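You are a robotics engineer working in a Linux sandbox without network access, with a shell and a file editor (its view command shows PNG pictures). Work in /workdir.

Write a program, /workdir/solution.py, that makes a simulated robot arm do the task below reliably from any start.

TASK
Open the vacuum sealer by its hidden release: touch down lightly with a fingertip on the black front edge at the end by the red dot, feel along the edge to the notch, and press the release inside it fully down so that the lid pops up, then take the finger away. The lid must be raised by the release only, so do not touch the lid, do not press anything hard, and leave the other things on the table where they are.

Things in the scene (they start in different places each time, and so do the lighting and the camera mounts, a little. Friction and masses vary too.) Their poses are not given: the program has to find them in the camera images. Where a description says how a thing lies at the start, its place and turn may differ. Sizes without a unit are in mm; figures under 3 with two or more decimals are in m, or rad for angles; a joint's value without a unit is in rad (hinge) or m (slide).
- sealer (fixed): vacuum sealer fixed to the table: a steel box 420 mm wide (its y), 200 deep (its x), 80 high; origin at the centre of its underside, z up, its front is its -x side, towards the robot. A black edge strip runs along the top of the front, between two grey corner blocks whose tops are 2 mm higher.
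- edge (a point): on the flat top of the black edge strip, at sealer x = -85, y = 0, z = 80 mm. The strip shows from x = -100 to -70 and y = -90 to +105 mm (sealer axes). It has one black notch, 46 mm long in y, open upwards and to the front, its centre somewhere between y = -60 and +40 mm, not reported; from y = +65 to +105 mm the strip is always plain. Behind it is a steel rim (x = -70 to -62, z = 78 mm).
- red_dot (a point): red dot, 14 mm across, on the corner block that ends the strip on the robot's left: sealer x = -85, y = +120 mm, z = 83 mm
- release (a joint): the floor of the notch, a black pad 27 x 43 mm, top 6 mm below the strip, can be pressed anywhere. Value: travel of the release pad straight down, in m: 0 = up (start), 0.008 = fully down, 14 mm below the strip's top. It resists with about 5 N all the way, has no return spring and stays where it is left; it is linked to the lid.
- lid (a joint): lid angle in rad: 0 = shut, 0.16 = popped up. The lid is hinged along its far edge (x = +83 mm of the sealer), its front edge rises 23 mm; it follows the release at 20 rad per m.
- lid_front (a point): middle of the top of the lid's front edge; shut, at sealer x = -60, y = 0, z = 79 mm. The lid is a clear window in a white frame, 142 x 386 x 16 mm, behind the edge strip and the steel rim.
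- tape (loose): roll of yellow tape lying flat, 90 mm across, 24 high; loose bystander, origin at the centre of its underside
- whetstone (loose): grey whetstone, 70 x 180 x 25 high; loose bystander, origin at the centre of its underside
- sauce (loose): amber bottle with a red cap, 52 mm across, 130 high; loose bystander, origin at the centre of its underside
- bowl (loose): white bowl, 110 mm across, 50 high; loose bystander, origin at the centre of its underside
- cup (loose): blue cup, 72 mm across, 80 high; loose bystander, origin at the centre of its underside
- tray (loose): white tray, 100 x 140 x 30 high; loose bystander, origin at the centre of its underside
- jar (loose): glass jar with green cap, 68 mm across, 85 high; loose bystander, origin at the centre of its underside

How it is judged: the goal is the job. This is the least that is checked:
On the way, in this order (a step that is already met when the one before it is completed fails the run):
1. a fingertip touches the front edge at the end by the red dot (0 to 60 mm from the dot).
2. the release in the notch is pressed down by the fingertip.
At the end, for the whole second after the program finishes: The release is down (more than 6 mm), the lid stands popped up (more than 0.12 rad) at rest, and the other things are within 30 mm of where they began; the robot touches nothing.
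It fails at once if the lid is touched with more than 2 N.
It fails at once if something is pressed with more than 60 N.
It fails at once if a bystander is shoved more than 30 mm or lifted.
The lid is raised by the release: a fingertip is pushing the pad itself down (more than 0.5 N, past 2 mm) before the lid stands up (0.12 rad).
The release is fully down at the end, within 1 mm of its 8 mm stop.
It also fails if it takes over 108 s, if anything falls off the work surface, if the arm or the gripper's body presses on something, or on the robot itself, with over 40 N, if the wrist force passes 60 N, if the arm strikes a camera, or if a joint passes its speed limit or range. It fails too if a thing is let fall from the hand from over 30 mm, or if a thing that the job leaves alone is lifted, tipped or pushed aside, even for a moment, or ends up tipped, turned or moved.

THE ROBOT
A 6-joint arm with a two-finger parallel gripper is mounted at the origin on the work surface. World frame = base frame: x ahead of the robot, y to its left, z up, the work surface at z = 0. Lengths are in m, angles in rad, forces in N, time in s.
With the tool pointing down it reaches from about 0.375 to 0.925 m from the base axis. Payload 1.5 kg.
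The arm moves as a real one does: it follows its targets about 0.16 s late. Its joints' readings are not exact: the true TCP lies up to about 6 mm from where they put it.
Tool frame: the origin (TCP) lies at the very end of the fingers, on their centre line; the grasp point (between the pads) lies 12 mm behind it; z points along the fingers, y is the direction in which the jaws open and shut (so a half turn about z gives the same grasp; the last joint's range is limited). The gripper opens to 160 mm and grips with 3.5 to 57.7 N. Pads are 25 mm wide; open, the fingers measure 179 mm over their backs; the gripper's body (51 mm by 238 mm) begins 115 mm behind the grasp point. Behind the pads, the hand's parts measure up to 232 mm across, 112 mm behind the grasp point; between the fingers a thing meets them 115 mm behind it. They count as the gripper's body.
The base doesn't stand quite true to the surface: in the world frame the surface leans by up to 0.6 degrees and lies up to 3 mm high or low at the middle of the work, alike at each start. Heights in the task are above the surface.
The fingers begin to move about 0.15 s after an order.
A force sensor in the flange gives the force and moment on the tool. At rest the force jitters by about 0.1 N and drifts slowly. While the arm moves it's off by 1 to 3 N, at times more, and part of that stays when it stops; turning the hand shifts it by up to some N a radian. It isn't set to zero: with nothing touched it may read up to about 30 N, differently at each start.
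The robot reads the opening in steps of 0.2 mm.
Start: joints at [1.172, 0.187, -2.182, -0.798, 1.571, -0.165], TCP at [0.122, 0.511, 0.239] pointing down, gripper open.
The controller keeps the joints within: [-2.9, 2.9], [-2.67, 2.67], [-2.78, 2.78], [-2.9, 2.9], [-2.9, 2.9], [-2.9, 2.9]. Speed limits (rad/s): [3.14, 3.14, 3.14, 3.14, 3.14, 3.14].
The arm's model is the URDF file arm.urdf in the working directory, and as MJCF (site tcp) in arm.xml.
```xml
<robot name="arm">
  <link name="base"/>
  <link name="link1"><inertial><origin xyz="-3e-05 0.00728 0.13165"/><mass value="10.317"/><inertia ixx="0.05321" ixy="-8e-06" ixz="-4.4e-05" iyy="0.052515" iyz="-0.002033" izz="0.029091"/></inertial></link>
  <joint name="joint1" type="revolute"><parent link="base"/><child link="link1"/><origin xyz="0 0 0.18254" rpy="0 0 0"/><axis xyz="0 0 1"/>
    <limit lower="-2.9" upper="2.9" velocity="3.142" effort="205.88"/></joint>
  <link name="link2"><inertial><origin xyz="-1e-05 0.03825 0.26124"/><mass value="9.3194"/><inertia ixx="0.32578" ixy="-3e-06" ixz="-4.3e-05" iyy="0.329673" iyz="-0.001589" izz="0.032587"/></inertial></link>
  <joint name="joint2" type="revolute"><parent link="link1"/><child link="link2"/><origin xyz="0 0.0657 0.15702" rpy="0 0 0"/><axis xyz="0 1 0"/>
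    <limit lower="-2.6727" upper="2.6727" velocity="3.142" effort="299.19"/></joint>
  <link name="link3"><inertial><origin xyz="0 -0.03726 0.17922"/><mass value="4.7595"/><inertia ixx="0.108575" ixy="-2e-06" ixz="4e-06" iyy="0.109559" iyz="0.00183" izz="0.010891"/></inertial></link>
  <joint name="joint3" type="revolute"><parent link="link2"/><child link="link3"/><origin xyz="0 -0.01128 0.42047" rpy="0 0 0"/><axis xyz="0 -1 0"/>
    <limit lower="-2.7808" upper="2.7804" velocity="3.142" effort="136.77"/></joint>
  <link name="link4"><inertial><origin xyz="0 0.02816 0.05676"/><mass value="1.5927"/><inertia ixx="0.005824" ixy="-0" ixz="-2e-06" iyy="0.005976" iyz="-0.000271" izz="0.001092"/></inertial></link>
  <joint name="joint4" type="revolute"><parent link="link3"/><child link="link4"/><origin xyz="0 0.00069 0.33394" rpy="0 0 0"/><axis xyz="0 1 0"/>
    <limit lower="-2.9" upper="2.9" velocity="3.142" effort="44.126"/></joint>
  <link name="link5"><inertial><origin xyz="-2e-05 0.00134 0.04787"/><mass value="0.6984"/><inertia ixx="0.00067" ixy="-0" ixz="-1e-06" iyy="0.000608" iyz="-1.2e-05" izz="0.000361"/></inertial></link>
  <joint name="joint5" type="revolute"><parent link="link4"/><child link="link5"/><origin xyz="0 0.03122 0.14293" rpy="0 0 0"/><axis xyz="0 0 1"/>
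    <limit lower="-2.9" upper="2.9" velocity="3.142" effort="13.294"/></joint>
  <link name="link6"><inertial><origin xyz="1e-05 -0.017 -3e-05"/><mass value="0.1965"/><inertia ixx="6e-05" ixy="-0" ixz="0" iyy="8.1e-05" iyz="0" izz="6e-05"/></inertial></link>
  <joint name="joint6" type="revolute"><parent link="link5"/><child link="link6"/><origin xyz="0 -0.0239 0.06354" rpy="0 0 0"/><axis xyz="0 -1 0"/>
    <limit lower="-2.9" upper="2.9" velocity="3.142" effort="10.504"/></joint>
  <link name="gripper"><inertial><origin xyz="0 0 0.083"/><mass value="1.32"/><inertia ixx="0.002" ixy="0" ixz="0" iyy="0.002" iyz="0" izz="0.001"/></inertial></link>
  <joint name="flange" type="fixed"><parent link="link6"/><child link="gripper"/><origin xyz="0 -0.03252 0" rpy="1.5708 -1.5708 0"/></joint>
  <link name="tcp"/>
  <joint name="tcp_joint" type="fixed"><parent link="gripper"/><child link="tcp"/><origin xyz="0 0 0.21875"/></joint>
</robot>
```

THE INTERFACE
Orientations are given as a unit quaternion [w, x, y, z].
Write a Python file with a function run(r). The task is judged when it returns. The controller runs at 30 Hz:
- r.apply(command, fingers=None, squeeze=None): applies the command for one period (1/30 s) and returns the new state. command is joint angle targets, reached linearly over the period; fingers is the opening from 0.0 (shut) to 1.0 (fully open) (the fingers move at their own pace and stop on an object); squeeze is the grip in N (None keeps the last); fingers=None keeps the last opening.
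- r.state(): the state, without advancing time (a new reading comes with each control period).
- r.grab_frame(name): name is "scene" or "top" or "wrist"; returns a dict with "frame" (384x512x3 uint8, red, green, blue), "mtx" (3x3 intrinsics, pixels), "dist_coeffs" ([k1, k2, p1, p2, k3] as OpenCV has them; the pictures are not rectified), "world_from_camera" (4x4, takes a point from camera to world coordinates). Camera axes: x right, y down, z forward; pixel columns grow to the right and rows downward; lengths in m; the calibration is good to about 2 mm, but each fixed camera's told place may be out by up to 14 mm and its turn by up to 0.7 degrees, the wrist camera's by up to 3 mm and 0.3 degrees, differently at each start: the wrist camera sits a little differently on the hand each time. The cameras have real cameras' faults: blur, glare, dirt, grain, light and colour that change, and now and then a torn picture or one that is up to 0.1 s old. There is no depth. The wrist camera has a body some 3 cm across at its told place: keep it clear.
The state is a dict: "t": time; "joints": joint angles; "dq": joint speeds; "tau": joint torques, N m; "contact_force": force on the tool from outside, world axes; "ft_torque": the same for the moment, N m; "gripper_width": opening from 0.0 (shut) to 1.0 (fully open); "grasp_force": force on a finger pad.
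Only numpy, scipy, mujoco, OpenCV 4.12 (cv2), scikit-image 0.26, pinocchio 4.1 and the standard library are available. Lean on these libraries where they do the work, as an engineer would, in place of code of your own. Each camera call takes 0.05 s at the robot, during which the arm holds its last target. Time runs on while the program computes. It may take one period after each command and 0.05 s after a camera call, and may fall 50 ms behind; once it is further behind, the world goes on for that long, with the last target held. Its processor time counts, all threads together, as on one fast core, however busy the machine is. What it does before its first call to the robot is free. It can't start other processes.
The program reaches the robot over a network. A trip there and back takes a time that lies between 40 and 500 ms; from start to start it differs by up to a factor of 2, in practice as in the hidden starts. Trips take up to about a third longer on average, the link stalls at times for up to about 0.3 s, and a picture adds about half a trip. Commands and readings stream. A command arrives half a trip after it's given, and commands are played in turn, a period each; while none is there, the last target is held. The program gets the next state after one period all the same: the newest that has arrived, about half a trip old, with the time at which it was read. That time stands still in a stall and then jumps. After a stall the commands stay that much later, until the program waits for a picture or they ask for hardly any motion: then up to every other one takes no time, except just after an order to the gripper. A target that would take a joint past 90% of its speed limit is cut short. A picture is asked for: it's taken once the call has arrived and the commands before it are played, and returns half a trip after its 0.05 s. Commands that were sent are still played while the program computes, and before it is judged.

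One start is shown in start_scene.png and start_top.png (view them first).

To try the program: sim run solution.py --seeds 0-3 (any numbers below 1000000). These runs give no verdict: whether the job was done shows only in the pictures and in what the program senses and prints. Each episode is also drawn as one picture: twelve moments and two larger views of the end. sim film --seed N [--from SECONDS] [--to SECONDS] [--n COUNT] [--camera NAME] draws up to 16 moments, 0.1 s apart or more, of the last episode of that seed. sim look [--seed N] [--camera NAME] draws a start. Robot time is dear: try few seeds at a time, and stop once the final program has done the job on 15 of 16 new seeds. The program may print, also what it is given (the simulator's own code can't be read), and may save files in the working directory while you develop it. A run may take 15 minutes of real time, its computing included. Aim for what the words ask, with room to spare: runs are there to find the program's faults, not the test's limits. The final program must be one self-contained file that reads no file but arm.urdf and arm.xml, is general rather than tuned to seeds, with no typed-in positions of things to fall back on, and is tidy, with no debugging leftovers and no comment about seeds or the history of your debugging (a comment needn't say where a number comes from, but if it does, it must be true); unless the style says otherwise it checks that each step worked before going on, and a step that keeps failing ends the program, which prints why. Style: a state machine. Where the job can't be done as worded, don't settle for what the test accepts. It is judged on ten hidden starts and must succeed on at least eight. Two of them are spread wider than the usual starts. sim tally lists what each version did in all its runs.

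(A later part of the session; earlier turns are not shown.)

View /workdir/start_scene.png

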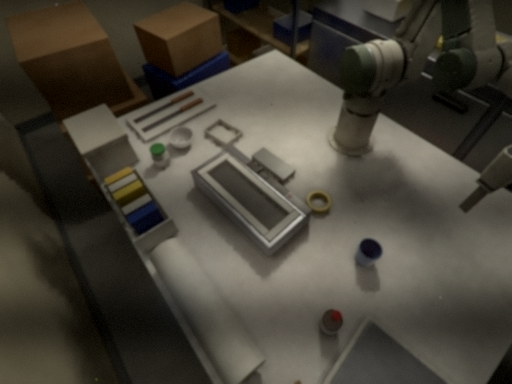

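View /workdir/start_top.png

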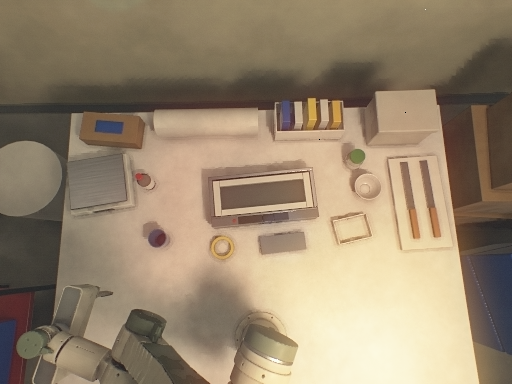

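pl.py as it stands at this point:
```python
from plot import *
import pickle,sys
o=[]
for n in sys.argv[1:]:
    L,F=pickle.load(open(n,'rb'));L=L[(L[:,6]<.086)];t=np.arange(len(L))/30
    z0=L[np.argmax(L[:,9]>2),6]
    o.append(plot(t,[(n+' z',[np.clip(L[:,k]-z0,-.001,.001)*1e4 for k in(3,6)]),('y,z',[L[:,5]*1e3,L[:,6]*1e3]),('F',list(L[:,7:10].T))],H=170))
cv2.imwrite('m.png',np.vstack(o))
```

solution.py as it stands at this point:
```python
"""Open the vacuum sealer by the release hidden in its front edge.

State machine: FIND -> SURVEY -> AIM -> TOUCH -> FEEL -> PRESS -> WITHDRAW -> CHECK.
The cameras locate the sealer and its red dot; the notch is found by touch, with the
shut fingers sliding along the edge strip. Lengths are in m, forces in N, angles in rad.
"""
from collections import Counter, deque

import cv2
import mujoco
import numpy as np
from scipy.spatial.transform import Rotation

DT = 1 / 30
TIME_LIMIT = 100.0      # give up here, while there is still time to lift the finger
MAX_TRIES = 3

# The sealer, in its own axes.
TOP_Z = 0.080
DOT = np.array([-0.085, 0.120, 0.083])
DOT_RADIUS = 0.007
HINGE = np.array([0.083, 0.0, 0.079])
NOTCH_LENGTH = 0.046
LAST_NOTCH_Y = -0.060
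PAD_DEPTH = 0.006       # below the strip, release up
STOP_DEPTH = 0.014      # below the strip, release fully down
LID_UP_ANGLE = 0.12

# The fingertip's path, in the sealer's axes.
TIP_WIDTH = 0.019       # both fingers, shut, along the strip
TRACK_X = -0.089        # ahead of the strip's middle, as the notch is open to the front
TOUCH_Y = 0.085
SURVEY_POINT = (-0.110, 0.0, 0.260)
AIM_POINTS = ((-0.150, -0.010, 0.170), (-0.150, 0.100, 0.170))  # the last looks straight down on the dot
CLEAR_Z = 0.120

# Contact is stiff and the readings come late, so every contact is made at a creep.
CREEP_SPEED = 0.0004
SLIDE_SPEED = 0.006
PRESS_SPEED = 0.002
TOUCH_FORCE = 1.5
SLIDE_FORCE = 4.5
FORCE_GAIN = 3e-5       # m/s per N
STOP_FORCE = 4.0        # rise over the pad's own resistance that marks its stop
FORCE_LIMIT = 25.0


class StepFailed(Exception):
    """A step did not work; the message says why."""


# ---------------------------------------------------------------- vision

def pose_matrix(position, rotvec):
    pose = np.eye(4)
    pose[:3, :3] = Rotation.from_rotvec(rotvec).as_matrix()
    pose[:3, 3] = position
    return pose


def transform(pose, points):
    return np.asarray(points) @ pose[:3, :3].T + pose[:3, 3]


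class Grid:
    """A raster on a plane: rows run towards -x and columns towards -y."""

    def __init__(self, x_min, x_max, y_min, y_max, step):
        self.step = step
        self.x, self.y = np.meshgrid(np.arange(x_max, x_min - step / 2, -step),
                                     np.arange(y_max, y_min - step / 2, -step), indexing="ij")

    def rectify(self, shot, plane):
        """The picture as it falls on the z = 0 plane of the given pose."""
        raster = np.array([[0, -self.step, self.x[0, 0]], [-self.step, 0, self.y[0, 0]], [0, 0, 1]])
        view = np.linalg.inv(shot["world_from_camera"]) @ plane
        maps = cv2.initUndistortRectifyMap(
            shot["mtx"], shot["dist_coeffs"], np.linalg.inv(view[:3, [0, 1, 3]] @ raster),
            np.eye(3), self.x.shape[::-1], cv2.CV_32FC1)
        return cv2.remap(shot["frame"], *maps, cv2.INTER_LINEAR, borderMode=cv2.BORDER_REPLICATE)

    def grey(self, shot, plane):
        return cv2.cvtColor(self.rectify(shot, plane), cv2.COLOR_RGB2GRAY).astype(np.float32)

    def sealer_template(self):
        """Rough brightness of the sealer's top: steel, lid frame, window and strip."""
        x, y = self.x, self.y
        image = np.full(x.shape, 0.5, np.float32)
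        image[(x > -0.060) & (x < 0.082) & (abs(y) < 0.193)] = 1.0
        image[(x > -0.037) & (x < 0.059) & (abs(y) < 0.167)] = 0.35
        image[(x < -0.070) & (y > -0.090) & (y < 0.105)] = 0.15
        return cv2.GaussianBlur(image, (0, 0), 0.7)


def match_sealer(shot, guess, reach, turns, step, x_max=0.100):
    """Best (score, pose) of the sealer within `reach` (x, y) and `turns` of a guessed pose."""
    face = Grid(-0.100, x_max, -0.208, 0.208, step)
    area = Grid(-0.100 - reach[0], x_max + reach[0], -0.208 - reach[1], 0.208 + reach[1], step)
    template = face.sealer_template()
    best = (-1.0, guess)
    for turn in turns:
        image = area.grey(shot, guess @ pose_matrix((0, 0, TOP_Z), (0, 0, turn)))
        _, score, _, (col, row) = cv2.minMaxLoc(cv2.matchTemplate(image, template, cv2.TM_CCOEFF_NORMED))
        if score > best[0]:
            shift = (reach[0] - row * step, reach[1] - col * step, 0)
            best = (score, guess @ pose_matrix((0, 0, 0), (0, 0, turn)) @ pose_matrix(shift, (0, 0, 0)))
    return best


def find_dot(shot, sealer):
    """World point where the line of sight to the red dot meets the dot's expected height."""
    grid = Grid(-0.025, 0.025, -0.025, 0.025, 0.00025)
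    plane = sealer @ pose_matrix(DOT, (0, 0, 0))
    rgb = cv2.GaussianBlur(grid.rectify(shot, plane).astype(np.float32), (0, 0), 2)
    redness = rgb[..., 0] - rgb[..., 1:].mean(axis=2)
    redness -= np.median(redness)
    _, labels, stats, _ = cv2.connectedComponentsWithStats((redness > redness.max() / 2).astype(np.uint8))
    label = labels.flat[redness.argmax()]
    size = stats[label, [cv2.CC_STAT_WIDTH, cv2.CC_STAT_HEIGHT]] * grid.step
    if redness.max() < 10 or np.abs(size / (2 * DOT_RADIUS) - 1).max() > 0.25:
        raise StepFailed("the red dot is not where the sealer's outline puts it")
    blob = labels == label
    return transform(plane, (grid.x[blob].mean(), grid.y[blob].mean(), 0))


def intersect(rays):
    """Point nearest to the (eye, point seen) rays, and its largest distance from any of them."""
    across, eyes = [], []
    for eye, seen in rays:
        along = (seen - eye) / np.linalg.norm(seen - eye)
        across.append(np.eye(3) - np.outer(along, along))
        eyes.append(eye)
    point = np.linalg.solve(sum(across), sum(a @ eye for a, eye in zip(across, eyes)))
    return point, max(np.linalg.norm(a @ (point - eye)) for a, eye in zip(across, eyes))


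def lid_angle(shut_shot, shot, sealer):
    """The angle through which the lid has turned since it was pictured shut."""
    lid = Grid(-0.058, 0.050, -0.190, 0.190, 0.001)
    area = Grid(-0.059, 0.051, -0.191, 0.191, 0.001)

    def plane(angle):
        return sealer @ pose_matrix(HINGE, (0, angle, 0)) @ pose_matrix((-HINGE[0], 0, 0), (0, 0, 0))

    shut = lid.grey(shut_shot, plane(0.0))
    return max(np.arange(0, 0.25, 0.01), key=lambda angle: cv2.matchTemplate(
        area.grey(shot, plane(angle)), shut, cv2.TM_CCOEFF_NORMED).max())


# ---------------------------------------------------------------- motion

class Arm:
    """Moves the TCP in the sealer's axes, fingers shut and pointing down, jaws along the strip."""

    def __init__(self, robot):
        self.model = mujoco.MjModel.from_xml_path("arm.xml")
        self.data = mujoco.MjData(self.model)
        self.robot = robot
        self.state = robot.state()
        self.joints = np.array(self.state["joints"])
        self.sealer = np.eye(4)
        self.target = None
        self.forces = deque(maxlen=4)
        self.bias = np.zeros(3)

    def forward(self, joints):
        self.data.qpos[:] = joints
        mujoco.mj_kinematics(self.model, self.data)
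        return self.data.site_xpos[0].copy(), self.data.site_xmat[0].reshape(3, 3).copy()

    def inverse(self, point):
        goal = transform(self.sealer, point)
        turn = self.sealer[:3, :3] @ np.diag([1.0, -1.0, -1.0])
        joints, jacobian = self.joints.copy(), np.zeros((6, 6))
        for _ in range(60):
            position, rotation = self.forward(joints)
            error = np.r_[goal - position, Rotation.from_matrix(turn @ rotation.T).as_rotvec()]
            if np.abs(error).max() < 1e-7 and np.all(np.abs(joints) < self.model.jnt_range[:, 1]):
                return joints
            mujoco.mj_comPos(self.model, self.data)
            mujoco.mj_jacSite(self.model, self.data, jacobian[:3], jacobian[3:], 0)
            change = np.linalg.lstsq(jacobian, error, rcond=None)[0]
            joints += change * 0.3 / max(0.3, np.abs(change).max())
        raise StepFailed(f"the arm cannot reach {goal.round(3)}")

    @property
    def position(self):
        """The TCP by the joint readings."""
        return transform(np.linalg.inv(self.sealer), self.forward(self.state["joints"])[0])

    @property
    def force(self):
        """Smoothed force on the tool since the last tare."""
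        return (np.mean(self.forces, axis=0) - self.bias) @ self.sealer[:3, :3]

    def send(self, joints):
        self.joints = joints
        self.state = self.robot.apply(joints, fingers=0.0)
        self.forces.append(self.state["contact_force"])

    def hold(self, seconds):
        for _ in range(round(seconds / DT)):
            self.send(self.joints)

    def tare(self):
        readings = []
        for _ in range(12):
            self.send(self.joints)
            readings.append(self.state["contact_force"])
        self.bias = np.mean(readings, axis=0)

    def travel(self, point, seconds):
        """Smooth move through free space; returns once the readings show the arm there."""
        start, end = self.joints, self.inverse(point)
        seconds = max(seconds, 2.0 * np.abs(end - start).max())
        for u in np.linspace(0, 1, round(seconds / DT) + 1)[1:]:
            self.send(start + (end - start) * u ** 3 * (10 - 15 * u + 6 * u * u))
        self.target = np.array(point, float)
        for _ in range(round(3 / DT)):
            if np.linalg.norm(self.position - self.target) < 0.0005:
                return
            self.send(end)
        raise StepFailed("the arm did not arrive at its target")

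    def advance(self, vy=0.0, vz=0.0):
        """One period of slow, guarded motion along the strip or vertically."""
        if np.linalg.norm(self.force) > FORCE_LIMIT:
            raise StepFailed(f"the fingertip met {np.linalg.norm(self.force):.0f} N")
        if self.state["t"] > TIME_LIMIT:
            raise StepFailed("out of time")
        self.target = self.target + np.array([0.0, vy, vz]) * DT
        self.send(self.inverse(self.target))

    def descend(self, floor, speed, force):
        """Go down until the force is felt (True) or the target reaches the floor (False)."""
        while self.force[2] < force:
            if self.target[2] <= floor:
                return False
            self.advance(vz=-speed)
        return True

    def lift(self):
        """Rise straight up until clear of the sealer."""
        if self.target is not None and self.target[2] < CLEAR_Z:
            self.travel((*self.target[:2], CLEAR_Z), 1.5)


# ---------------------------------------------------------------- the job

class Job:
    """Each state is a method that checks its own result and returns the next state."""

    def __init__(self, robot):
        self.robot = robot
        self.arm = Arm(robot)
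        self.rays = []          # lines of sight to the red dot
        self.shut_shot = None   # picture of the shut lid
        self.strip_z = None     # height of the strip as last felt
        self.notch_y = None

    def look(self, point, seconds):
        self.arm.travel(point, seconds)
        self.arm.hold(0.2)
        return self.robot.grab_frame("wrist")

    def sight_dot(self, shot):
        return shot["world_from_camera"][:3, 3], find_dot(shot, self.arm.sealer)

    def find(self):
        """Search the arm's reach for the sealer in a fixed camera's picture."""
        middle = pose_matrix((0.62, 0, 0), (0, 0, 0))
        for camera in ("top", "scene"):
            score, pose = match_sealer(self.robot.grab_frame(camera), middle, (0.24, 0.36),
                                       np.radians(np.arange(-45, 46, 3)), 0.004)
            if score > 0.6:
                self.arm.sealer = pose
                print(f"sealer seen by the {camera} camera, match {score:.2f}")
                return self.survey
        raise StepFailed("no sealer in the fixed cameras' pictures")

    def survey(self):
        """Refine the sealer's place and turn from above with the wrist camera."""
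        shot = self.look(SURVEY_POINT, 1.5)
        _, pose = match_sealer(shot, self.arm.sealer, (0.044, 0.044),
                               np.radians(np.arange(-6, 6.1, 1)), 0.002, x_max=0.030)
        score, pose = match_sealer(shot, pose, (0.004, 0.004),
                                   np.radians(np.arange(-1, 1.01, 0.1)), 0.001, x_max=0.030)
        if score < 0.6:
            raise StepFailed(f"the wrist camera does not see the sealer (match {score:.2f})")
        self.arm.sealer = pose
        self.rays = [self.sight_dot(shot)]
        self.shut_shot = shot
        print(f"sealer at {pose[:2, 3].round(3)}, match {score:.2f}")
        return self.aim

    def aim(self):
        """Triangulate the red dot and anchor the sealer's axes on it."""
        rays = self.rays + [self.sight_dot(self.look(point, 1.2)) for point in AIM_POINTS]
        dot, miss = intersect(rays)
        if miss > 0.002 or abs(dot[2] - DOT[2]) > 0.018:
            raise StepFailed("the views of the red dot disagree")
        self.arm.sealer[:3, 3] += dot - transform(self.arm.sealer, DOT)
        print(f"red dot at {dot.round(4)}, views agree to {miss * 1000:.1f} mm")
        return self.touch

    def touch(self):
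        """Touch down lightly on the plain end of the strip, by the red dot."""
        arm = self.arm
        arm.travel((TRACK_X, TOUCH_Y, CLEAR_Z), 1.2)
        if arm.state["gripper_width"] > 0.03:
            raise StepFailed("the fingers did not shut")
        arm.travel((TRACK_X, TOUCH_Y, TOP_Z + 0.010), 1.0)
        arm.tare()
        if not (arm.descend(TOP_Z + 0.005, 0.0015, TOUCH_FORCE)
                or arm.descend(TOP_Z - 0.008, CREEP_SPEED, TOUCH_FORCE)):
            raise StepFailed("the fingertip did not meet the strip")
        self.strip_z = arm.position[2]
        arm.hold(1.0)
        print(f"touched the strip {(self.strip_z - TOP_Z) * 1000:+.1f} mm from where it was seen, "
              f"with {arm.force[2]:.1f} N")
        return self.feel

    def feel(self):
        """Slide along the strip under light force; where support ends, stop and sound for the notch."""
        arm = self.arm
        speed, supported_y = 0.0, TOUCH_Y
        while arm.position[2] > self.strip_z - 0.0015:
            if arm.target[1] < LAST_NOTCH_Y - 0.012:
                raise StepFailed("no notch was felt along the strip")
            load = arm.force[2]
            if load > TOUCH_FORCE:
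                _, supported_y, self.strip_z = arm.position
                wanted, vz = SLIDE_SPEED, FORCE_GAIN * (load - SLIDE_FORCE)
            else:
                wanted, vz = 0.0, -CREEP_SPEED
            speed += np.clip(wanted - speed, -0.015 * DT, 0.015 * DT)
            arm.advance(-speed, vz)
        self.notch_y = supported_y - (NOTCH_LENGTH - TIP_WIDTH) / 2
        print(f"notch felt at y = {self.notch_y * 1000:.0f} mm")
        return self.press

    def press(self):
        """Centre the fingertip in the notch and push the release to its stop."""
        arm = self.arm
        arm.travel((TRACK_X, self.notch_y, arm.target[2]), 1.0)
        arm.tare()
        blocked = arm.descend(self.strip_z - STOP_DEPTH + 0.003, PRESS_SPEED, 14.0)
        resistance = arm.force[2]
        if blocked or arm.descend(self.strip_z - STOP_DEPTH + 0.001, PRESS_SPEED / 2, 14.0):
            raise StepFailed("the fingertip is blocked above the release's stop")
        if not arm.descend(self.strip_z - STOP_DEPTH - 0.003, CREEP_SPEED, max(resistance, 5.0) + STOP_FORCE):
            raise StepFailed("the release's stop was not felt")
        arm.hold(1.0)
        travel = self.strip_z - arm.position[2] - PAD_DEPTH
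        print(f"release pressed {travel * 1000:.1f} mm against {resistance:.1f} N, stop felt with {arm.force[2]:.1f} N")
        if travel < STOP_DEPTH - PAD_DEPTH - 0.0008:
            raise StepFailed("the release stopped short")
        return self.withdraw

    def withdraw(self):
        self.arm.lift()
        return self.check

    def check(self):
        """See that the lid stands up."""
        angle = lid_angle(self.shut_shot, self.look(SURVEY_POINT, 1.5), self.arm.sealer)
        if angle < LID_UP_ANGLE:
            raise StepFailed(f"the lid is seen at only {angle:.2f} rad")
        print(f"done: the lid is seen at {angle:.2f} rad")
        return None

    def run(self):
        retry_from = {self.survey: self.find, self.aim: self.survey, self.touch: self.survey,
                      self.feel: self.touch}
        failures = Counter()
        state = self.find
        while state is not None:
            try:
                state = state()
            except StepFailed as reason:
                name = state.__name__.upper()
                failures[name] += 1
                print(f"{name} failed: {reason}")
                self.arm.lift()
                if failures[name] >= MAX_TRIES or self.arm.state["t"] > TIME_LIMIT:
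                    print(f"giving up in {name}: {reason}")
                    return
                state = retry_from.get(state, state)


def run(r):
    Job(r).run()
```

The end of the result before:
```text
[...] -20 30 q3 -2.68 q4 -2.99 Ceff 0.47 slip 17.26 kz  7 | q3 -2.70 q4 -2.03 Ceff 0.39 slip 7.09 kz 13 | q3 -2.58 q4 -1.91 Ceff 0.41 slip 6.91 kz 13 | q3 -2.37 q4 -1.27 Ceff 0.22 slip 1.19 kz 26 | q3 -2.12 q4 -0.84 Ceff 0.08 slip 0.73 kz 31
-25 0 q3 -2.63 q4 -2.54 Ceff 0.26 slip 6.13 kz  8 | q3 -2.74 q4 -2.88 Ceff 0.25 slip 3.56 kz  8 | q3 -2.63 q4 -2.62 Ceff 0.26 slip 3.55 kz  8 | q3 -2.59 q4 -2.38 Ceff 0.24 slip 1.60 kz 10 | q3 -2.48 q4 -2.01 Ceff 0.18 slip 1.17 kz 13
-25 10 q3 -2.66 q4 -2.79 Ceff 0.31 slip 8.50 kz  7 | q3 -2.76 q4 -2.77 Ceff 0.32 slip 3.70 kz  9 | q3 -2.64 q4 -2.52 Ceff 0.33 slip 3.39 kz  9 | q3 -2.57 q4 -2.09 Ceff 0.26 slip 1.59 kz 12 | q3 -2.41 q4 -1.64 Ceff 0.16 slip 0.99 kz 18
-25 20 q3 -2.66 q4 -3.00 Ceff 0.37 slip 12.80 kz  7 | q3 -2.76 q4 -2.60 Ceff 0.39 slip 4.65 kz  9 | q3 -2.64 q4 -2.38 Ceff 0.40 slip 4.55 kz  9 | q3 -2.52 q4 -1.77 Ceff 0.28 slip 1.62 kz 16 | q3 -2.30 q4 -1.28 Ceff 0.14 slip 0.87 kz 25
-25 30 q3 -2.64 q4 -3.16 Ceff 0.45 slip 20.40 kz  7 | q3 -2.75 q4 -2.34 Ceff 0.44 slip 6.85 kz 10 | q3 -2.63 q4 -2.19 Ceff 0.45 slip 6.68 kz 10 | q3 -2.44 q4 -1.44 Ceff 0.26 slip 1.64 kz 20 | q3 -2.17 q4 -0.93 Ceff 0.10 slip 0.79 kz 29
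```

```bash
cd /workdir; python3 - <<'E'
s=open('solution.py').read()
def rep(a,b):
    global s
    assert s.count(a)==1,a
    s=s.replace(a,b)
def block(a,b,new):
    global s
    i=s.index(a);j=s.index(b,i);s=s[:i]+new+s[j:]
block("PAD_DEPTH =","LID_UP","PAD_DEPTH = 0.006       # of the release's top below the strip\nPAD_TRAVEL = 0.008\n")
block("TIP_WIDTH =","SURVEY_POINT",'''TIP_WIDTH = 0.019       # both fingers, shut, along the strip
TIP_DEPTH = 0.022       # across the strip
FEEL_X = -0.081         # the leaning fingertip rests on its front edge, ahead of this
PRESS_X = -0.089        # ahead of the strip's middle, as the notch is open to the front
TOUCH_Y = 0.085
END_Y = LAST_NOTCH_Y - 0.012
''')
rep("CLEAR_Z = 0.120\n",'''CLEAR_Z = 0.120

# Dragged upright, the fingertip wedges itself on the strip; leaning the hand towards the
# base softens the contact and lets it slide. The lean folds the arm, which limits it.
MAX_LEAN_DEGREES = 24
FOLD_LIMITS = (-2.66, -2.25)    # joints 3 and 4
''')
rep("CREEP_SPEED = 0.0004\n","CREEP_SPEED = 0.0005\n")
rep("SLIDE_FORCE = 4.5\n","SLIDE_FORCE = 4.0\nJAM_FORCE = 10.0        # the slide slows towards this load and waits above it\n")
rep("FORCE_LIMIT = 25.0","FORCE_LIMIT = 30.0")
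rep('''    """Moves the TCP in the sealer's axes, fingers shut and pointing down, jaws along the strip."""
''','''    """Moves the fingertip in the sealer's axes, fingers shut, jaws along the strip.

    The hand points down or leans towards the sealer's front. A point's x and y are the
    TCP's and its z is that of the fingertip's lowest edge.
    """
''')
rep("        self.target = None\n","        self.target = None\n        self.lean = 0.0\n")
rep('''    def inverse(self, point):
        goal = transform(self.sealer, point)
        turn = self.sealer[:3, :3] @ np.diag([1.0, -1.0, -1.0])
''','''    @staticmethod
    def tcp_rise(lean):
        return np.array([0.0, 0.0, TIP_DEPTH / 2 * np.sin(lean)])

    def inverse(self, point, lean):
        goal = transform(self.sealer, point + self.tcp_rise(lean))
        turn = self.sealer[:3, :3] @ Rotation.from_euler("xy", (np.pi, -lean)).as_matrix()
''')
block("    @property\n    def position","    @property\n    def force",'''    def largest_lean(self, points):
        """The most the hand can lean at all the points without folding the arm too far."""
        lean = 0.0
        for trial in np.radians(np.arange(2, MAX_LEAN_DEGREES + 1, 2)):
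            if any(np.any(self.inverse(point, trial)[2:4] < FOLD_LIMITS) for point in points):
                break
            lean = trial
        return lean

    @property
    def position(self):
        """The fingertip by the joint readings."""
        tcp = transform(np.linalg.inv(self.sealer), self.forward(self.state["joints"])[0])
        return tcp - self.tcp_rise(self.lean)

''')
block("    def travel(","    def advance",'''    def travel(self, point, seconds):
        """Joint move, high above the table, to a point where the hand is upright."""
        start, end = self.joints, self.inverse(point, 0.0)
        for share in ease(max(seconds, 2.0 * np.abs(end - start).max())):
            self.send(start + (end - start) * share)
        self.target, self.lean = np.array(point, float), 0.0

    def glide(self, point, lean, seconds):
        """Straight move of the fingertip through free space."""
        start, start_lean = self.target, self.lean
        for share in ease(seconds):
            self.target = start + (point - start) * share
            self.lean = start_lean + (lean - start_lean) * share
            self.send(self.inverse(self.target, self.lean))

    def settle(self):
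        """Wait until the readings show the arm at rest on its target."""
        for _ in range(round(3 / DT)):
            if np.linalg.norm(self.position - self.target) < 0.0005 and np.abs(self.state["dq"]).max() < 0.02:
                return
            self.send(self.joints)
        raise StepFailed("the arm did not arrive at its target")

''')
rep("self.send(self.inverse(self.target))","self.send(self.inverse(self.target, self.lean))")
rep("self.travel((*self.target[:2], CLEAR_Z), 1.5)","self.glide((*self.target[:2], CLEAR_Z), self.lean, 1.2)")
rep("class Arm:",'''def ease(seconds):
    """Shares of a minimum-jerk move, one for each period."""
    u = np.linspace(0, 1, round(seconds / DT) + 1)[1:]
    return u ** 3 * (10 - 15 * u + 6 * u * u)


class Arm:''')
rep("        self.arm.hold(0.2)\n","        self.arm.settle()\n        self.arm.hold(0.1)\n")
rep("        self.notch_y = None\n","        self.notch_y = None\n        self.pad_z = None       # height of the release before it was pressed\n")
block("        arm.travel((TRACK_X, TOUCH_Y, CLEAR_Z)","        arm.tare()",'''        if arm.state["gripper_width"] > 0.03:
            raise StepFailed("the fingers did not shut")
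        lean = arm.largest_lean([(FEEL_X, y, TOP_Z) for y in np.linspace(TOUCH_Y, END_Y, 4)])
        arm.glide((FEEL_X, TOUCH_Y, CLEAR_Z), lean, 1.8)
        arm.glide((FEEL_X, TOUCH_Y, TOP_Z + 0.010), lean, 1.0)
        arm.settle()
''')
rep('''f"with {arm.force[2]:.1f} N")
        return self.feel''','''f"with {arm.force[2]:.1f} N, leaning {np.degrees(lean):.0f} degrees")
        return self.feel''')
block("        speed, supported_y","    def withdraw",'''        speed, supported_y = 0.0, TOUCH_Y
        heights = deque([self.strip_z], maxlen=45)
        while arm.position[2] > self.strip_z - 0.0015 or arm.target[2] > self.strip_z - 0.002:
            if arm.target[1] < END_Y:
                raise StepFailed("no notch was felt along the strip")
            load = arm.force[2]
            if load > TOUCH_FORCE:
                _, supported_y, height = arm.position
                heights.append(height)
                self.strip_z = np.median(heights)
                wanted = SLIDE_SPEED * np.clip((JAM_FORCE - load) / 3.0, 0, 1)
                vz = FORCE_GAIN * (load - SLIDE_FORCE)
            else:
                wanted, vz = 0.0, -CREEP_SPEED
            speed += np.clip(wanted - speed, -0.015 * DT, 0.015 * DT)
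            arm.advance(-speed, vz)
        self.notch_y = supported_y - (NOTCH_LENGTH - TIP_WIDTH) / 2
        print(f"notch felt at y = {self.notch_y * 1000:.0f} mm")
        return self.seat

    def seat(self):
        """Stand the finger upright in the middle of the notch and lower it onto the release."""
        arm = self.arm
        arm.glide((PRESS_X, self.notch_y, self.strip_z - 0.002), 0.0, 2.5)
        arm.settle()
        arm.tare()
        if not arm.descend(self.strip_z - PAD_DEPTH - 0.004, PRESS_SPEED, TOUCH_FORCE):
            raise StepFailed("no release was felt in the notch")
        self.pad_z = arm.position[2]
        print(f"release met {(self.strip_z - self.pad_z) * 1000:.1f} mm below the strip")
        if self.strip_z - self.pad_z < PAD_DEPTH - 0.0025:
            raise StepFailed("the fingertip met something above the release")
        return self.press

    def press(self):
        """Push the release down until its stop is felt."""
        arm = self.arm
        stop_z = self.pad_z - PAD_TRAVEL
        if arm.descend(stop_z + 0.001, PRESS_SPEED, 14.0):
            raise StepFailed("the fingertip is blocked above the release's stop")
        resistance = arm.force[2]
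        if not arm.descend(stop_z - 0.003, CREEP_SPEED, resistance + STOP_FORCE):
            raise StepFailed("the release's stop was not felt")
        arm.hold(1.0)
        travel = self.pad_z - arm.position[2]
        print(f"release pressed {travel * 1000:.1f} mm against {resistance:.1f} N, stop felt with {arm.force[2]:.1f} N")
        if travel < PAD_TRAVEL - 0.001:
            raise StepFailed("the release stopped short")
        return self.withdraw

''')
rep("FEEL -> PRESS","FEEL -> SEAT -> PRESS")
open('solution.py','w').write(s)
E
rm d/r_*; cat solution.py tail.py > dbg.py; sim run dbg.py --seeds 3-4; python3 pl.py d/r_*
```

View /workdir/m.png

```text
seed 3: ran (73.3 s)
  peaks (forces smoothed over 0.04 s; joint_speed as a share of its limit): {'wrist_N': 15.17, 'joint_speed': 0.3}
  printed:
    sealer seen by the top camera, match 0.90
    sealer at [ 0.595 -0.094], match 0.87
    red dot at [0.505  0.0241 0.0819], views agree to 0.1 mm
    touched the strip -1.3 mm from where it was seen, with 5.9 N, leaning 18 degrees
    notch felt at y = -19 mm
    release met 6.2 mm below the strip
    release pressed 8.0 mm against 5.8 N, stop felt with 13.8 N
    done: the lid is seen at 0.16 rad
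    d/r_594_-92.pkl
seed 4: ran (65.23 s)
  peaks (forces smoothed over 0.04 s; joint_speed as a share of its limit): {'wrist_N': 15.12, 'joint_speed': 0.3}
  printed:
    sealer seen by the top camera, match 0.83
    sealer at [ 0.627 -0.059], match 0.83
    red dot at [0.5619 0.0688 0.0783], views agree to 0.4 mm
    touched the strip +1.8 mm from where it was seen, with 5.7 N, leaning 20 degrees
    notch felt at y = -24 mm
    release met 6.2 mm below the strip
    release pressed 8.0 mm against 5.5 N, stop felt with 13.3 N
    done: the lid is seen at 0.16 rad
    d/r_626_-63.pkl
seed 3 drawn, picture: /workdir/pics/film_8_3.png
seed 4 drawn, picture: /workdir/pics/film_8_4.png
2 run
```

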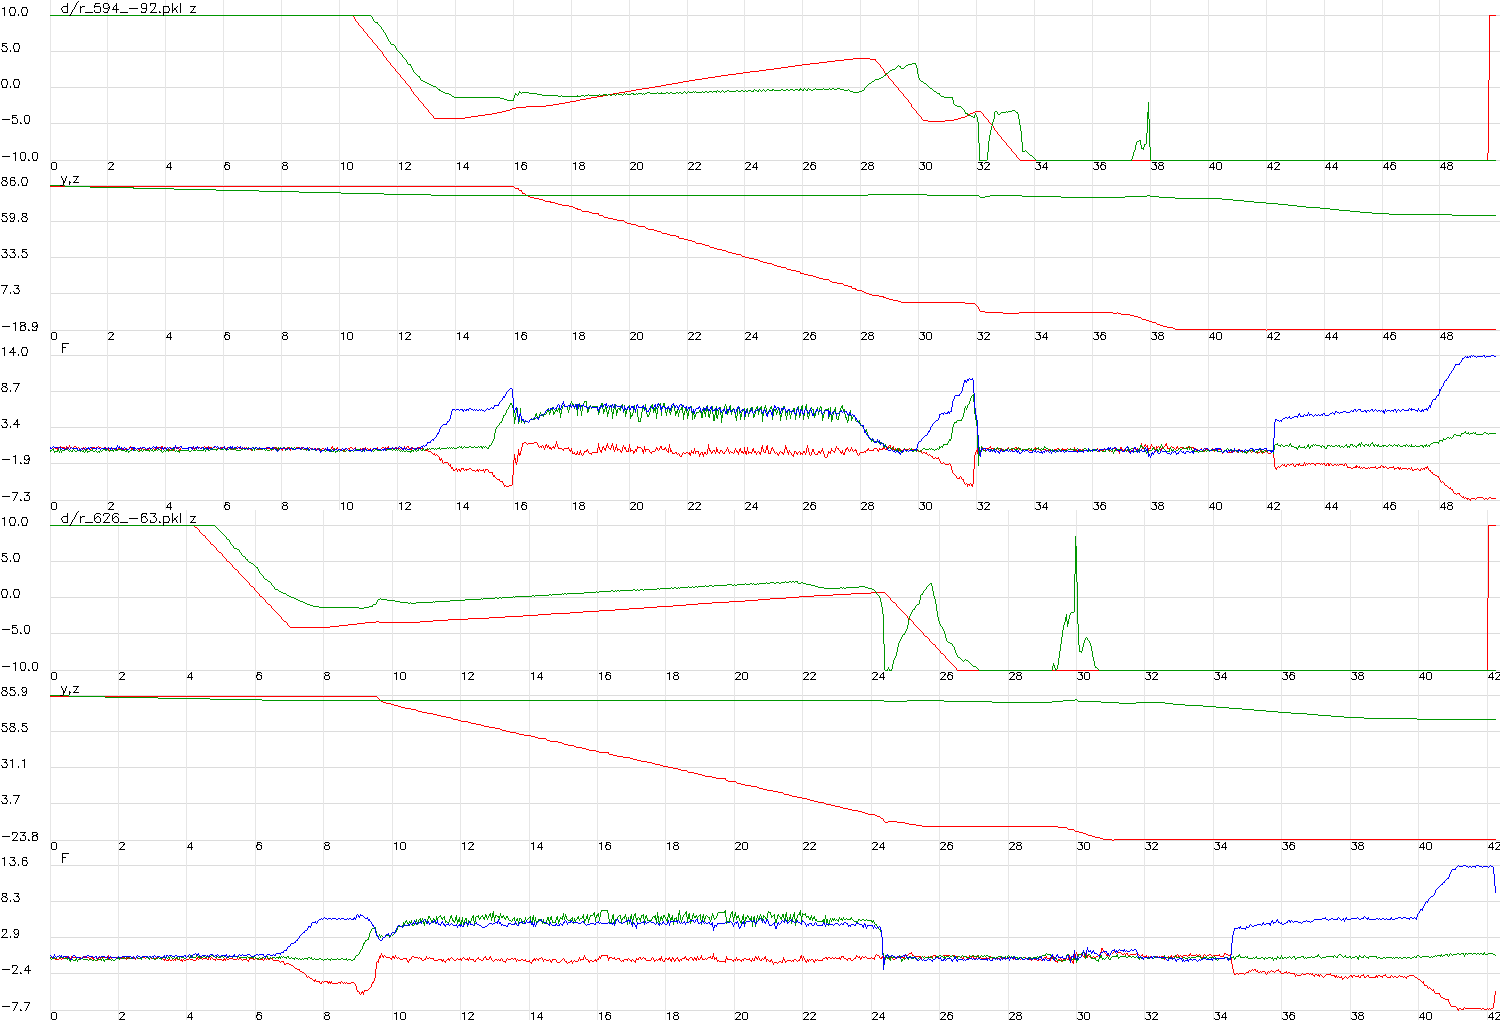

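```bash
cd /workdir; python3 - <<'E'
s=open('solution.py').read()
def rep(a,b):
    global s
    assert s.count(a)==1,a
    s=s.replace(a,b)
rep("LAST_NOTCH_Y = -0.060\n","NOTCH_RANGE = (-0.060, 0.040)   # y of its centre\n")
rep("END_Y = LAST_NOTCH_Y - 0.012","END_Y = NOTCH_RANGE[0] - 0.012")
rep("PAD_TRAVEL = 0.008\n","PAD_TRAVEL = 0.008\nPAD_FORCE = 5.0\n")
rep("((-0.150, -0.010, 0.170), (-0.150, 0.100, 0.170))  # the last looks straight down on the dot","((-0.125, -0.010, 0.170), (-0.125, 0.100, 0.170))")
rep('''        arm.hold(1.0)
        print(f"touched''','''        arm.hold(1.0)
        if arm.force[2] < TOUCH_FORCE:
            raise StepFailed("the touch on the strip did not last")
        print(f"touched''')
rep('''        return self.seat
''','''        if not NOTCH_RANGE[0] - 0.012 < self.notch_y < NOTCH_RANGE[1] + 0.012:
            raise StepFailed("the fingertip sank where the notch cannot be")
        return self.seat
''')
rep('''        if arm.descend(stop_z + 0.001, PRESS_SPEED, 14.0):''','''        if arm.target[2] > self.strip_z:
            arm.glide((PRESS_X, self.notch_y, self.pad_z + 0.002), 0.0, 2.0)
        if arm.descend(stop_z + 0.001, PRESS_SPEED, 3 * PAD_FORCE):''')
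rep("resistance + STOP_FORCE","max(resistance, PAD_FORCE) + STOP_FORCE")
rep("self.feel: self.touch}","self.feel: self.touch, self.seat: self.touch}")
open('solution.py','w').write(s)
E
mkdir -p looks; for s in $(seq 100 159); do p=$(sim look --seed $s --camera top | awk '{print $2}'); mv $p looks/$s.png; done
cat > a4.py <<'E'
from solution import *
import pickle,glob
f=pickle.load(open('d/p0.pkl','rb'))['top']
class R:
    def state(s):return {'joints':np.array([0,.6,-2.4,-1.4,1.57,0])}
A=Arm(R());K=np.array([1500,6000,1220,450,158,100.]);o=[]
for n in sorted(glob.glob('looks/*')):
    f['frame']=cv2.imread(n)[...,::-1].copy()
    s,p=match_sealer(f,pose_matrix((0.62, 0, 0), (0, 0, 0)),(.24,.36),np.radians(np.arange(-45, 46, 3)),.004)
    A.sealer=p;lean=A.largest_lean([(FEEL_X, y, TOP_Z) for y in np.linspace(TOUCH_Y, END_Y, 4)]);sl=[]
    for y in(.085,-.03):
        A.forward(A.inverse((FEEL_X,y,TOP_Z),lean));mujoco.mj_comPos(A.model,A.data);J=np.zeros((3,6));mujoco.mj_jacSite(A.model,A.data,J,None,0);J=p[:3,:3].T@J;S=np.linalg.inv(J@np.diag(1/K)@J.T*1e3)
        sl.append(np.hypot(S[0,1],S[1,1])/max(S[2,1],.5))
    o.append((sl[1],'%s %.2f x %.3f y %.3f yaw %3.0f lean %2.0f slip %.2f %.2f'%(n,s,*p[:2,3],np.degrees(p[1,0]),np.degrees(lean),*sl)))
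for a in sorted(o):print(a[1])
E
python3 a4.py
```

View /workdir/pics/film_8_3.png

```text
looks/103.png 0.85 x 0.538 y -0.118 yaw   9 lean  6 slip 0.86 0.77
looks/114.png 0.88 x 0.513 y -0.022 yaw   3 lean  2 slip 2.09 0.78
looks/116.png 0.87 x 0.525 y 0.025 yaw  12 lean  4 slip 1.29 0.79
looks/120.png 0.81 x 0.532 y -0.085 yaw   3 lean  6 slip 1.16 0.82
looks/137.png 0.83 x 0.537 y -0.092 yaw   3 lean  8 slip 1.24 0.87
looks/152.png 0.72 x 0.528 y -0.060 yaw   0 lean  6 slip 2.19 0.89
looks/159.png 0.86 x 0.500 y -0.036 yaw  -6 lean  0 slip 3.64 0.90
looks/132.png 0.86 x 0.528 y 0.042 yaw   9 lean  6 slip 3.31 0.94
looks/127.png 0.74 x 0.553 y -0.011 yaw   9 lean 10 slip 1.67 0.97
looks/153.png 0.82 x 0.556 y -0.079 yaw   6 lean 12 slip 1.41 0.98
looks/113.png 0.83 x 0.528 y 0.003 yaw   3 lean  6 slip 3.27 1.00
looks/145.png 0.85 x 0.522 y -0.130 yaw  -9 lean  8 slip 3.30 1.01
looks/155.png 0.77 x 0.514 y 0.027 yaw   3 lean  4 slip 3.38 1.02
looks/108.png 0.82 x 0.508 y -0.032 yaw  -6 lean  2 slip 3.65 1.05
looks/146.png 0.89 x 0.542 y -0.032 yaw   3 lean 10 slip 3.03 1.07
looks/129.png 0.87 x 0.583 y -0.123 yaw   9 lean 18 slip 1.40 1.08
looks/142.png 0.90 x 0.568 y -0.004 yaw   9 lean 14 slip 2.24 1.15
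looks/138.png 0.87 x 0.543 y 0.053 yaw   9 lean 10 slip 3.22 1.17
looks/130.png 0.86 x 0.561 y -0.137 yaw  -3 lean 16 slip 2.15 1.20
looks/133.png 0.87 x 0.583 y -0.058 yaw   3 lean 16 slip 2.60 1.24
looks/149.png 0.81 x 0.621 y -0.088 yaw   3 lean 20 slip 2.14 1.31
looks/126.png 0.76 x 0.593 y 0.020 yaw   9 lean 18 slip 3.21 1.41
looks/134.png 0.90 x 0.557 y 0.022 yaw   6 lean 14 slip 3.18 1.42
looks/147.png 0.80 x 0.564 y -0.052 yaw   0 lean 16 slip 3.19 1.46
looks/136.png 0.87 x 0.546 y -0.040 yaw  -3 lean 12 slip 3.24 1.49
looks/110.png 0.86 x 0.600 y -0.040 yaw   0 lean 18 slip 3.04 1.58
looks/111.png 0.92 x 0.550 y 0.028 yaw   3 lean 12 slip 3.28 1.60
looks/124.png 0.89 x 0.618 y 0.020 yaw   6 lean 20 slip 2.99 1.66
looks/101.png 0.89 x 0.624 y -0.040 yaw   0 lean 20 slip 2.96 1.67
looks/106.png 0.92 x 0.624 y -0.036 yaw   0 lean 20 slip 2.96 1.70
looks/122.png 0.84 x 0.590 y -0.089 yaw  -6 lean 18 slip 3.06 1.71
looks/135.png 0.93 x 0.584 y 0.094 yaw  12 lean 18 slip 3.07 1.72
looks/107.png 0.76 x 0.529 y 0.063 yaw   3 lean  8 slip 3.70 1.84
looks/128.png 0.90 x 0.551 y -0.012 yaw  -3 lean 12 slip 3.40 1.86
looks/156.png 0.81 x 0.589 y -0.096 yaw  -9 lean 18 slip 3.15 2.03
looks/151.png 0.85 x 0.612 y 0.004 yaw   0 lean 20 slip 3.16 2.36
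looks/117.png 0.80 x 0.556 y -0.001 yaw  -3 lean 14 slip 3.49 2.49
looks/115.png 0.77 x 0.608 y 0.079 yaw   6 lean 20 slip 3.25 2.68
looks/148.png 0.87 x 0.474 y 0.105 yaw   3 lean  0 slip 5.21 2.88
looks/119.png 0.85 x 0.637 y -0.047 yaw  -9 lean 22 slip 3.71 2.97
looks/121.png 0.83 x 0.596 y 0.060 yaw   0 lean 18 slip 3.86 3.09
looks/131.png 0.90 x 0.589 y -0.044 yaw  -9 lean 18 slip 3.69 3.17
looks/125.png 0.91 x 0.638 y 0.058 yaw  -6 lean 22 slip 5.12 3.17
looks/158.png 0.90 x 0.588 y 0.044 yaw   0 lean 18 slip 3.62 3.20
looks/123.png 0.79 x 0.557 y 0.010 yaw  -9 lean 12 slip 4.74 3.22
looks/143.png 0.89 x 0.539 y 0.100 yaw   3 lean 10 slip 4.29 3.25
looks/144.png 0.90 x 0.560 y 0.030 yaw  -9 lean 12 slip 5.26 3.30
looks/105.png 0.77 x 0.546 y 0.032 yaw  -3 lean 10 slip 4.06 3.30
looks/112.png 0.89 x 0.518 y -0.019 yaw -12 lean  2 slip 5.49 3.33
looks/154.png 0.91 x 0.580 y 0.055 yaw  -9 lean 16 slip 5.72 3.48
looks/141.png 0.93 x 0.527 y 0.051 yaw  -9 lean  4 slip 6.83 3.56
looks/104.png 0.91 x 0.618 y 0.065 yaw  -9 lean 20 slip 6.03 3.62
looks/100.png 0.87 x 0.581 y 0.049 yaw -12 lean 16 slip 6.38 3.78
looks/157.png 0.91 x 0.614 y 0.114 yaw  -9 lean 20 slip 7.41 4.39
looks/102.png 0.81 x 0.512 y 0.120 yaw  -6 lean  2 slip 9.06 4.40
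looks/150.png 0.80 x 0.540 y 0.157 yaw  -6 lean 12 slip 8.30 4.61
looks/118.png 0.88 x 0.537 y 0.166 yaw  -6 lean 10 slip 9.15 4.94
looks/140.png 0.79 x 0.592 y 0.154 yaw  -9 lean 18 slip 8.78 5.13
looks/139.png 0.88 x 0.533 y 0.112 yaw -12 lean  6 slip 10.19 5.29
looks/109.png 0.88 x 0.512 y 0.200 yaw  -6 lean  6 slip 11.78 6.25
```

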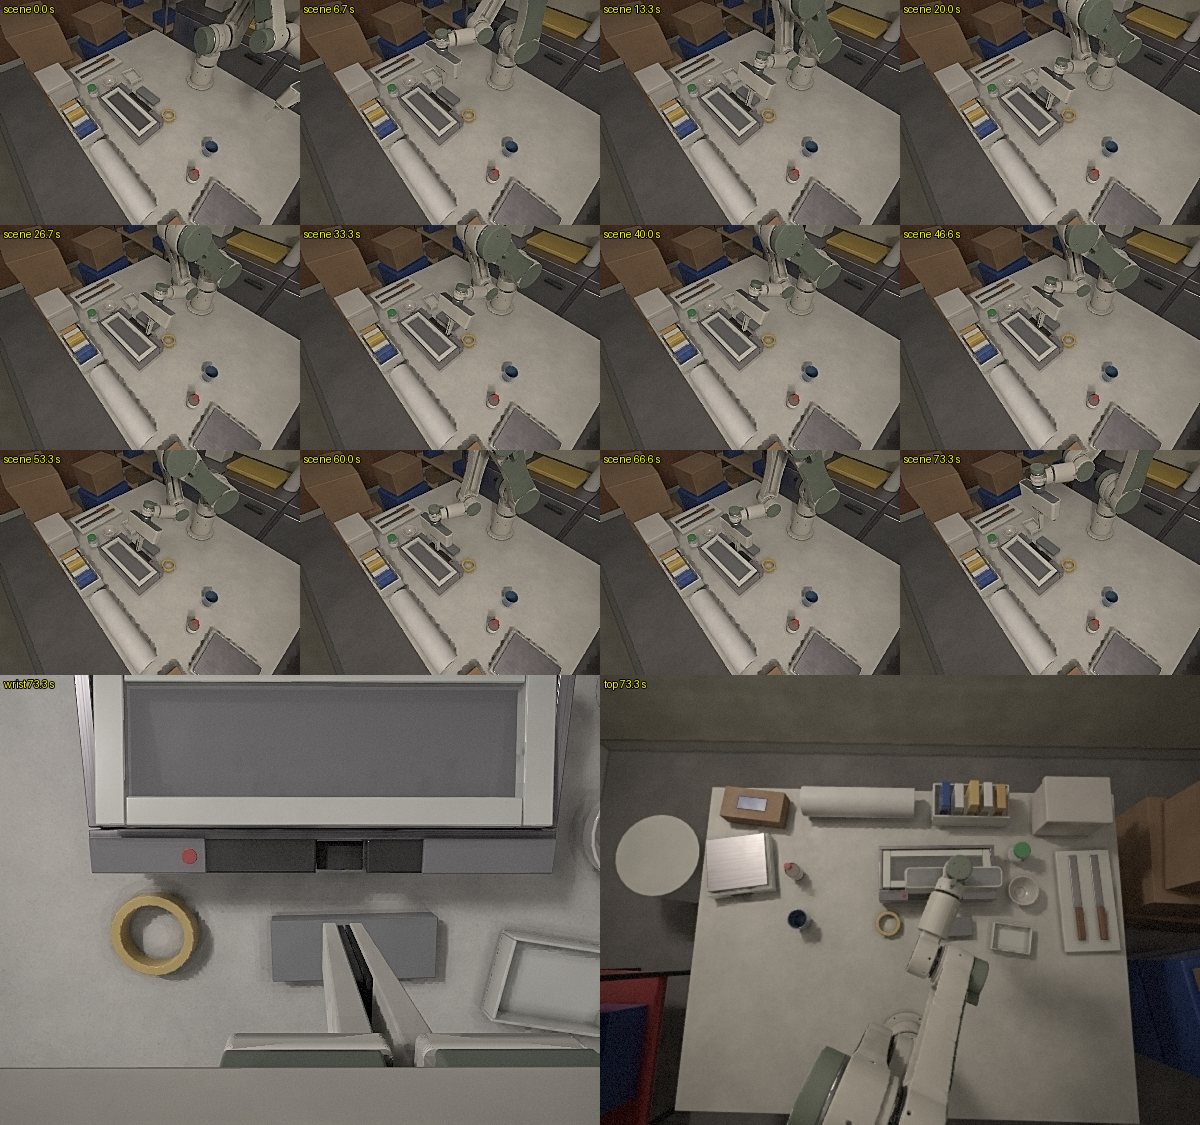

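```bash
cd /workdir; rm d/r_*; cat solution.py tail.py > dbg.py; for s in 103 114 148; do sim run dbg.py --seeds $s; done; python3 pl.py d/r_*
```

View /workdir/m.png

```text
seed 103: ran (103.11 s)
  peaks (forces smoothed over 0.04 s; joint_speed as a share of its limit): {'wrist_N': 30.29, 'joint_speed': 0.3}
  printed:
    sealer seen by the top camera, match 0.82
    sealer at [ 0.519 -0.139], match 0.87
    red dot at [ 0.4169 -0.031   0.0805], views agree to 0.2 mm
    touched the strip +0.1 mm from where it was seen, with 8.7 N, leaning 2 degrees
    FEEL failed: the fingertip met 30 N
    touched the strip +0.2 mm from where it was seen, with 8.0 N, leaning 2 degrees
    FEEL failed: out of time
    giving up in FEEL: out of time
    d/r_518_-137.pkl
seed 103 drawn, picture: /workdir/pics/film_9_103.png
1 run
seed 114: ran (101.22 s)
  peaks (forces smoothed over 0.04 s; joint_speed as a share of its limit): {'wrist_N': 23.25, 'joint_speed': 0.3}
  printed:
    sealer seen by the top camera, match 0.85
    sealer at [ 0.503 -0.031], match 0.84
    red dot at [0.4073 0.0853 0.08  ], views agree to 0.2 mm
    touched the strip +0.5 mm from where it was seen, with 9.2 N, leaning 0 degrees
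    notch felt at y = 4 mm
    release met 5.7 mm below the strip
    release pressed 8.0 mm against 5.8 N, stop felt with 14.9 N
    done: the lid is seen at 0.16 rad
    d/r_502_-26.pkl
seed 114 drawn, picture: /workdir/pics/film_10_114.png
1 run
seed 148: ran (66.03 s)
  peaks (forces smoothed over 0.04 s; joint_speed as a share of its limit): {'wrist_N': 16.34, 'joint_speed': 0.3}
  printed:
    sealer seen by the top camera, match 0.87
    sealer at [0.497 0.099], match 0.85
    red dot at [0.4043 0.2087 0.0821], views agree to 0.2 mm
    touched the strip -2.3 mm from where it was seen, with 9.3 N, leaning 0 degrees
    notch felt at y = 31 mm
    release met 5.7 mm below the strip
    release pressed 8.0 mm against 5.6 N, stop felt with 14.9 N
    done: the lid is seen at 0.16 rad
    d/r_497_94.pkl
seed 148 drawn, picture: /workdir/pics/film_11_148.png
1 run
```

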